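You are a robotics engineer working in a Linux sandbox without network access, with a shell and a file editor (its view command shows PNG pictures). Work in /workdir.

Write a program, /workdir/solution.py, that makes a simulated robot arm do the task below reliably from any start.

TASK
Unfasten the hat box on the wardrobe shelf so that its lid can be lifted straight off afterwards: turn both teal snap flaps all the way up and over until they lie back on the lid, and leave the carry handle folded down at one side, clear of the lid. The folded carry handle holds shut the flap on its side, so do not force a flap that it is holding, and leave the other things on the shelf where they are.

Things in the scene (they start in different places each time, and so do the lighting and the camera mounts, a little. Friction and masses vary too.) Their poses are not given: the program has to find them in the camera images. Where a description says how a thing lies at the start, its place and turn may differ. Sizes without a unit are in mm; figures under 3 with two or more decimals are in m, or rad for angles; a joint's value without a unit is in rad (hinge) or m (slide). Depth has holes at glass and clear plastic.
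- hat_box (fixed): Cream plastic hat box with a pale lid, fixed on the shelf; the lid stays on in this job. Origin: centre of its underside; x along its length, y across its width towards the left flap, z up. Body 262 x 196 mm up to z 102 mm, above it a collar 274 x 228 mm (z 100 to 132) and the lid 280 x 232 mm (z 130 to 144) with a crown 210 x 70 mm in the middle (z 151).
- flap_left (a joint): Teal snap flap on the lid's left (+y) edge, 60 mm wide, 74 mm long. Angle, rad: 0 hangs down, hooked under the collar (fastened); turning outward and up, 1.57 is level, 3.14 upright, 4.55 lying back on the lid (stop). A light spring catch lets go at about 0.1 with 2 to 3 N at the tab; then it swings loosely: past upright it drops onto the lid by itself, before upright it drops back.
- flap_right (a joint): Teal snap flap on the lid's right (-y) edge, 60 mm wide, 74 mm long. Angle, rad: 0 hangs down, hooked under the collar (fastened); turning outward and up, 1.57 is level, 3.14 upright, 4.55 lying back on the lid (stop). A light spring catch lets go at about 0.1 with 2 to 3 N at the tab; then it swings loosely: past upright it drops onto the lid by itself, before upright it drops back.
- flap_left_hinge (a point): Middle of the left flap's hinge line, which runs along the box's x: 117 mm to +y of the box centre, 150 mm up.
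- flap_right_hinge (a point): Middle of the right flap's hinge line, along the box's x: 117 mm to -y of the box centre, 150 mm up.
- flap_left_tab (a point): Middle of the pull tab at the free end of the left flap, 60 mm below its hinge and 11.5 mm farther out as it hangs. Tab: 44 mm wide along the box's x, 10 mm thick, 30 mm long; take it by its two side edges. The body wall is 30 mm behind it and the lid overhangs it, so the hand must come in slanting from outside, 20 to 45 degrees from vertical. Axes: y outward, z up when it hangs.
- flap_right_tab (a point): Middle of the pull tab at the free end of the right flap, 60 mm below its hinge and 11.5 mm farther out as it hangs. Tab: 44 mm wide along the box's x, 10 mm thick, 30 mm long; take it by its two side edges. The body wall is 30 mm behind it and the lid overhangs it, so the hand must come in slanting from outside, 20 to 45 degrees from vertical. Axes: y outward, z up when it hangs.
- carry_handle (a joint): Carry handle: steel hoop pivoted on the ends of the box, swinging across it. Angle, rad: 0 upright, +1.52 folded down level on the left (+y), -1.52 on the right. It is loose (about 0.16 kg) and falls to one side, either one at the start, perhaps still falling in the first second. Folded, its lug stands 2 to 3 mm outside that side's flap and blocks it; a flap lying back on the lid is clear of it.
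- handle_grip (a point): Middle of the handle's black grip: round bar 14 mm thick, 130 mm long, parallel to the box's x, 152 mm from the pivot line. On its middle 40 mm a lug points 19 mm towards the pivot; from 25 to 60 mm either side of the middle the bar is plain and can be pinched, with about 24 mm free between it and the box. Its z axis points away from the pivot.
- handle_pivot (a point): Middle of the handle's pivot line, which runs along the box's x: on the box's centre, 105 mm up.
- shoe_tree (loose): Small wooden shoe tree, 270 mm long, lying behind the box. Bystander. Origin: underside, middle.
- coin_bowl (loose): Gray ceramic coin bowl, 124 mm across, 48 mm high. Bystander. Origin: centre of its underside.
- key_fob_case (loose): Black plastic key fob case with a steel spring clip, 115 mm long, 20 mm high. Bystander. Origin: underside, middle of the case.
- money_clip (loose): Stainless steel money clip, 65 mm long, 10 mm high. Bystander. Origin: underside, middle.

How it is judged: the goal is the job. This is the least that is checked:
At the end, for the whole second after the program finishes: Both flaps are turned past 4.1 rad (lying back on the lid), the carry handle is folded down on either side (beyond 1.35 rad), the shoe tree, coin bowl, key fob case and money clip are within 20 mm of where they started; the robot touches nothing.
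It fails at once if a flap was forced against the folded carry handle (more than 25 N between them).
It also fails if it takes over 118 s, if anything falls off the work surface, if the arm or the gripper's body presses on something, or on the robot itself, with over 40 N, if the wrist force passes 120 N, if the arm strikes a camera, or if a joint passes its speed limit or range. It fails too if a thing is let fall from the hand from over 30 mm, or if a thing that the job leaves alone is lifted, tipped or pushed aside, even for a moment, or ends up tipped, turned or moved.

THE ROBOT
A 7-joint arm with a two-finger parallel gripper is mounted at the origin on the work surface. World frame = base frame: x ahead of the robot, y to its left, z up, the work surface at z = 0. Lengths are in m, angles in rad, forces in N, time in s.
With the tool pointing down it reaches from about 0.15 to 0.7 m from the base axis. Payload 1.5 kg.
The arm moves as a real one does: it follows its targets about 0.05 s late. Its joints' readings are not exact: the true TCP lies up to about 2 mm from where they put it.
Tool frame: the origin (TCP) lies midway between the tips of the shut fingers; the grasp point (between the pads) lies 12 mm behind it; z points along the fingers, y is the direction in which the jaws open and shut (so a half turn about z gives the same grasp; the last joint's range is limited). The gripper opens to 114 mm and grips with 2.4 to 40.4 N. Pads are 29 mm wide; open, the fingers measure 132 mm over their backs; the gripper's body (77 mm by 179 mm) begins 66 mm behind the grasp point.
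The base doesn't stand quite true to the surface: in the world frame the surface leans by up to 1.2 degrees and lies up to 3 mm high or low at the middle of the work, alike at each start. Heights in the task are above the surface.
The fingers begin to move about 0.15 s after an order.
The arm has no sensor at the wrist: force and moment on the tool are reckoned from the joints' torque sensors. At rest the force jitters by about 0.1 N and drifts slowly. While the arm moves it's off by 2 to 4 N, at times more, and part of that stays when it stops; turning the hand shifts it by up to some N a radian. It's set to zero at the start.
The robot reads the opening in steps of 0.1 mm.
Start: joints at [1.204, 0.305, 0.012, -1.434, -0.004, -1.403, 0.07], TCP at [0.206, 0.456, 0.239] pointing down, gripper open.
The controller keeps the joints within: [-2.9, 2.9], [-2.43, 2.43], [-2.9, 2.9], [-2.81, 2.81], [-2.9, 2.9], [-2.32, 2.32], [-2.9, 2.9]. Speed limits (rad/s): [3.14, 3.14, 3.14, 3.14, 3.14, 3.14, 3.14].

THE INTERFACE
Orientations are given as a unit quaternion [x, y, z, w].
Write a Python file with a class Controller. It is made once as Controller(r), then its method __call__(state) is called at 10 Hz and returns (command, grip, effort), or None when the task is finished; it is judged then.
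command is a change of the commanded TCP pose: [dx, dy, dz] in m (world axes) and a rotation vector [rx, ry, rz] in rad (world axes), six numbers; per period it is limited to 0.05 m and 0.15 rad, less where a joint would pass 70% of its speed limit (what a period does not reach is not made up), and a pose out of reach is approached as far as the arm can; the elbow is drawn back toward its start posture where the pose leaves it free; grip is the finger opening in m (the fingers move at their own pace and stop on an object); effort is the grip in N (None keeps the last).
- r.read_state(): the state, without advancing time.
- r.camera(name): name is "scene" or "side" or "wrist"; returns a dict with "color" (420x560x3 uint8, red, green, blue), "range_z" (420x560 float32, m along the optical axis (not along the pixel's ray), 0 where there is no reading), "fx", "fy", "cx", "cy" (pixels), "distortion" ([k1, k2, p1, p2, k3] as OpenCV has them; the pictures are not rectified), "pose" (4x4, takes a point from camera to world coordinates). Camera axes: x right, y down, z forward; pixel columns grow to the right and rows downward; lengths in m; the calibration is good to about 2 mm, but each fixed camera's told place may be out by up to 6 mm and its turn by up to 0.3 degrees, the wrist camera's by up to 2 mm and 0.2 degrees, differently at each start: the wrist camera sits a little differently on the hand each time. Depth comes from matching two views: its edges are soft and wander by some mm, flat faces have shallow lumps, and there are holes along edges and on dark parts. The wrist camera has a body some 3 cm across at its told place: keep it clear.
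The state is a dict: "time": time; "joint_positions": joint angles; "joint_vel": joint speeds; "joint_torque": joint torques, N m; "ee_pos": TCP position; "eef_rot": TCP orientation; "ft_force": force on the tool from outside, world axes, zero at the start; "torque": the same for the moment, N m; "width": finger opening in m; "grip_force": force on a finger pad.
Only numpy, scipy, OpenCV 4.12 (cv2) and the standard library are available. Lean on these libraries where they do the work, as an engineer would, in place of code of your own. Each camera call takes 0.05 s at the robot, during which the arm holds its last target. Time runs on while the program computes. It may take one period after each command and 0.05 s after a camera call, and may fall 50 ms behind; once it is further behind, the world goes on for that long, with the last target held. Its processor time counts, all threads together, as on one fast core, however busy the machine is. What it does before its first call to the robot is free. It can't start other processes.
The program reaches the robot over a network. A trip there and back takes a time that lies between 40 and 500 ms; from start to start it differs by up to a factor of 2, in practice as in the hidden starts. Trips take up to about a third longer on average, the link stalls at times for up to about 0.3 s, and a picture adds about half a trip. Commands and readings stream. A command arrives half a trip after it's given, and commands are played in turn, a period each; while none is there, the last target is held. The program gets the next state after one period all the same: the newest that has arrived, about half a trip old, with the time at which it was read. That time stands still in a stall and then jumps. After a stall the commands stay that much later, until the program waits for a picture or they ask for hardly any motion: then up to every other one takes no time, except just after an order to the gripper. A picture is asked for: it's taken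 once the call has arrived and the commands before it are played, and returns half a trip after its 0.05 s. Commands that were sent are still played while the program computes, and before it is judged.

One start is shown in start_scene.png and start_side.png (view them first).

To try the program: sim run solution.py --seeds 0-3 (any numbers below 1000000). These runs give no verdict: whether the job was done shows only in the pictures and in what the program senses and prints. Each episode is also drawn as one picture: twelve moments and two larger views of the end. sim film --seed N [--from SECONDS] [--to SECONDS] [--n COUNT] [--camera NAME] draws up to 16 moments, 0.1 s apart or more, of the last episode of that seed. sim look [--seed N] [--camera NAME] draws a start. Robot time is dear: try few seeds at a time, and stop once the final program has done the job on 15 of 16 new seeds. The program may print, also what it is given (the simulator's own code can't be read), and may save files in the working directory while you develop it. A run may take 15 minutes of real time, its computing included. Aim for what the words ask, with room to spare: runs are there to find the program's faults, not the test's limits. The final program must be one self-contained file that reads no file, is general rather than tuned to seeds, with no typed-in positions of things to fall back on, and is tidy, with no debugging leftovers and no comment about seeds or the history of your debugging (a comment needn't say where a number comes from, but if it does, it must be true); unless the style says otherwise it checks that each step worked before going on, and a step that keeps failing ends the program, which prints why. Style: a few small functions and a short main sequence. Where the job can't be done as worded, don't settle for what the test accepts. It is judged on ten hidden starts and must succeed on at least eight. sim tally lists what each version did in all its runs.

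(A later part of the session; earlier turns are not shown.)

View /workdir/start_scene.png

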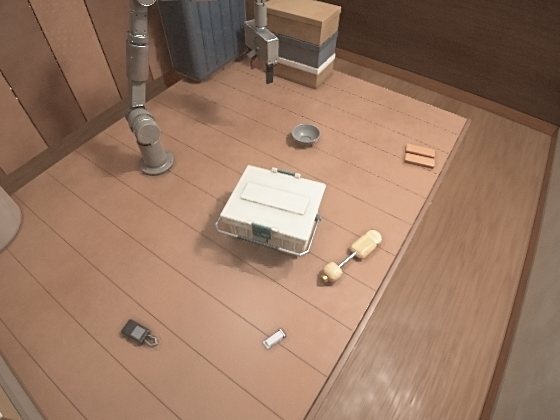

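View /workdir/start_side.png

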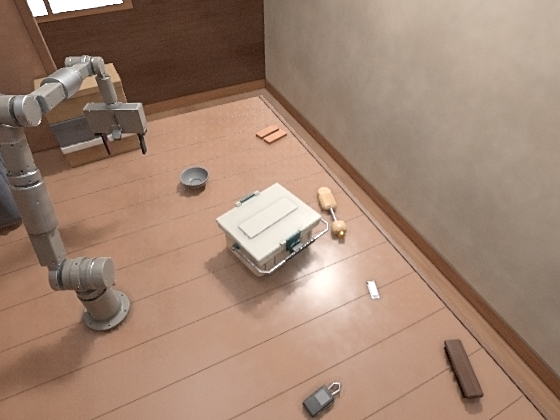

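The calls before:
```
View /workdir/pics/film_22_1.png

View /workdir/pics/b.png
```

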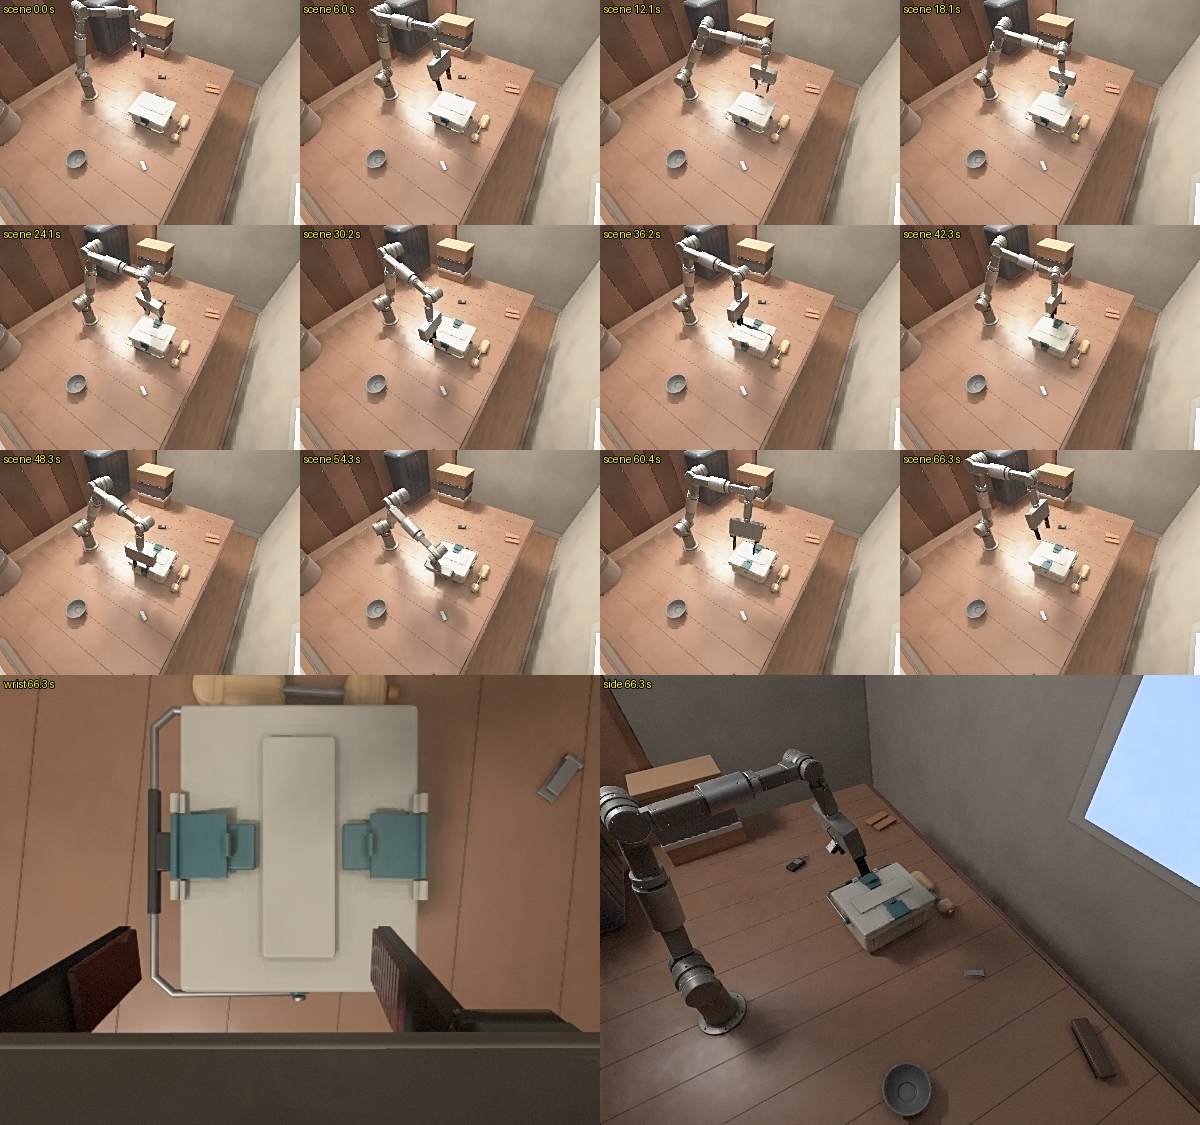

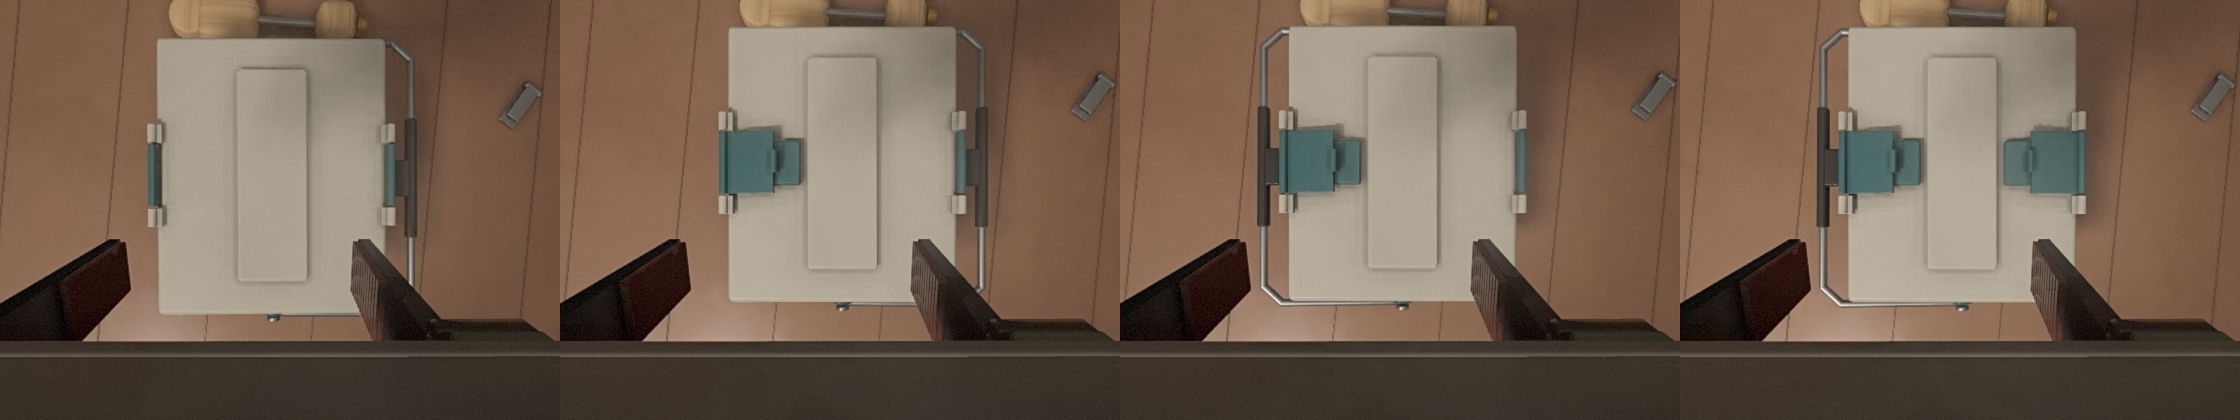

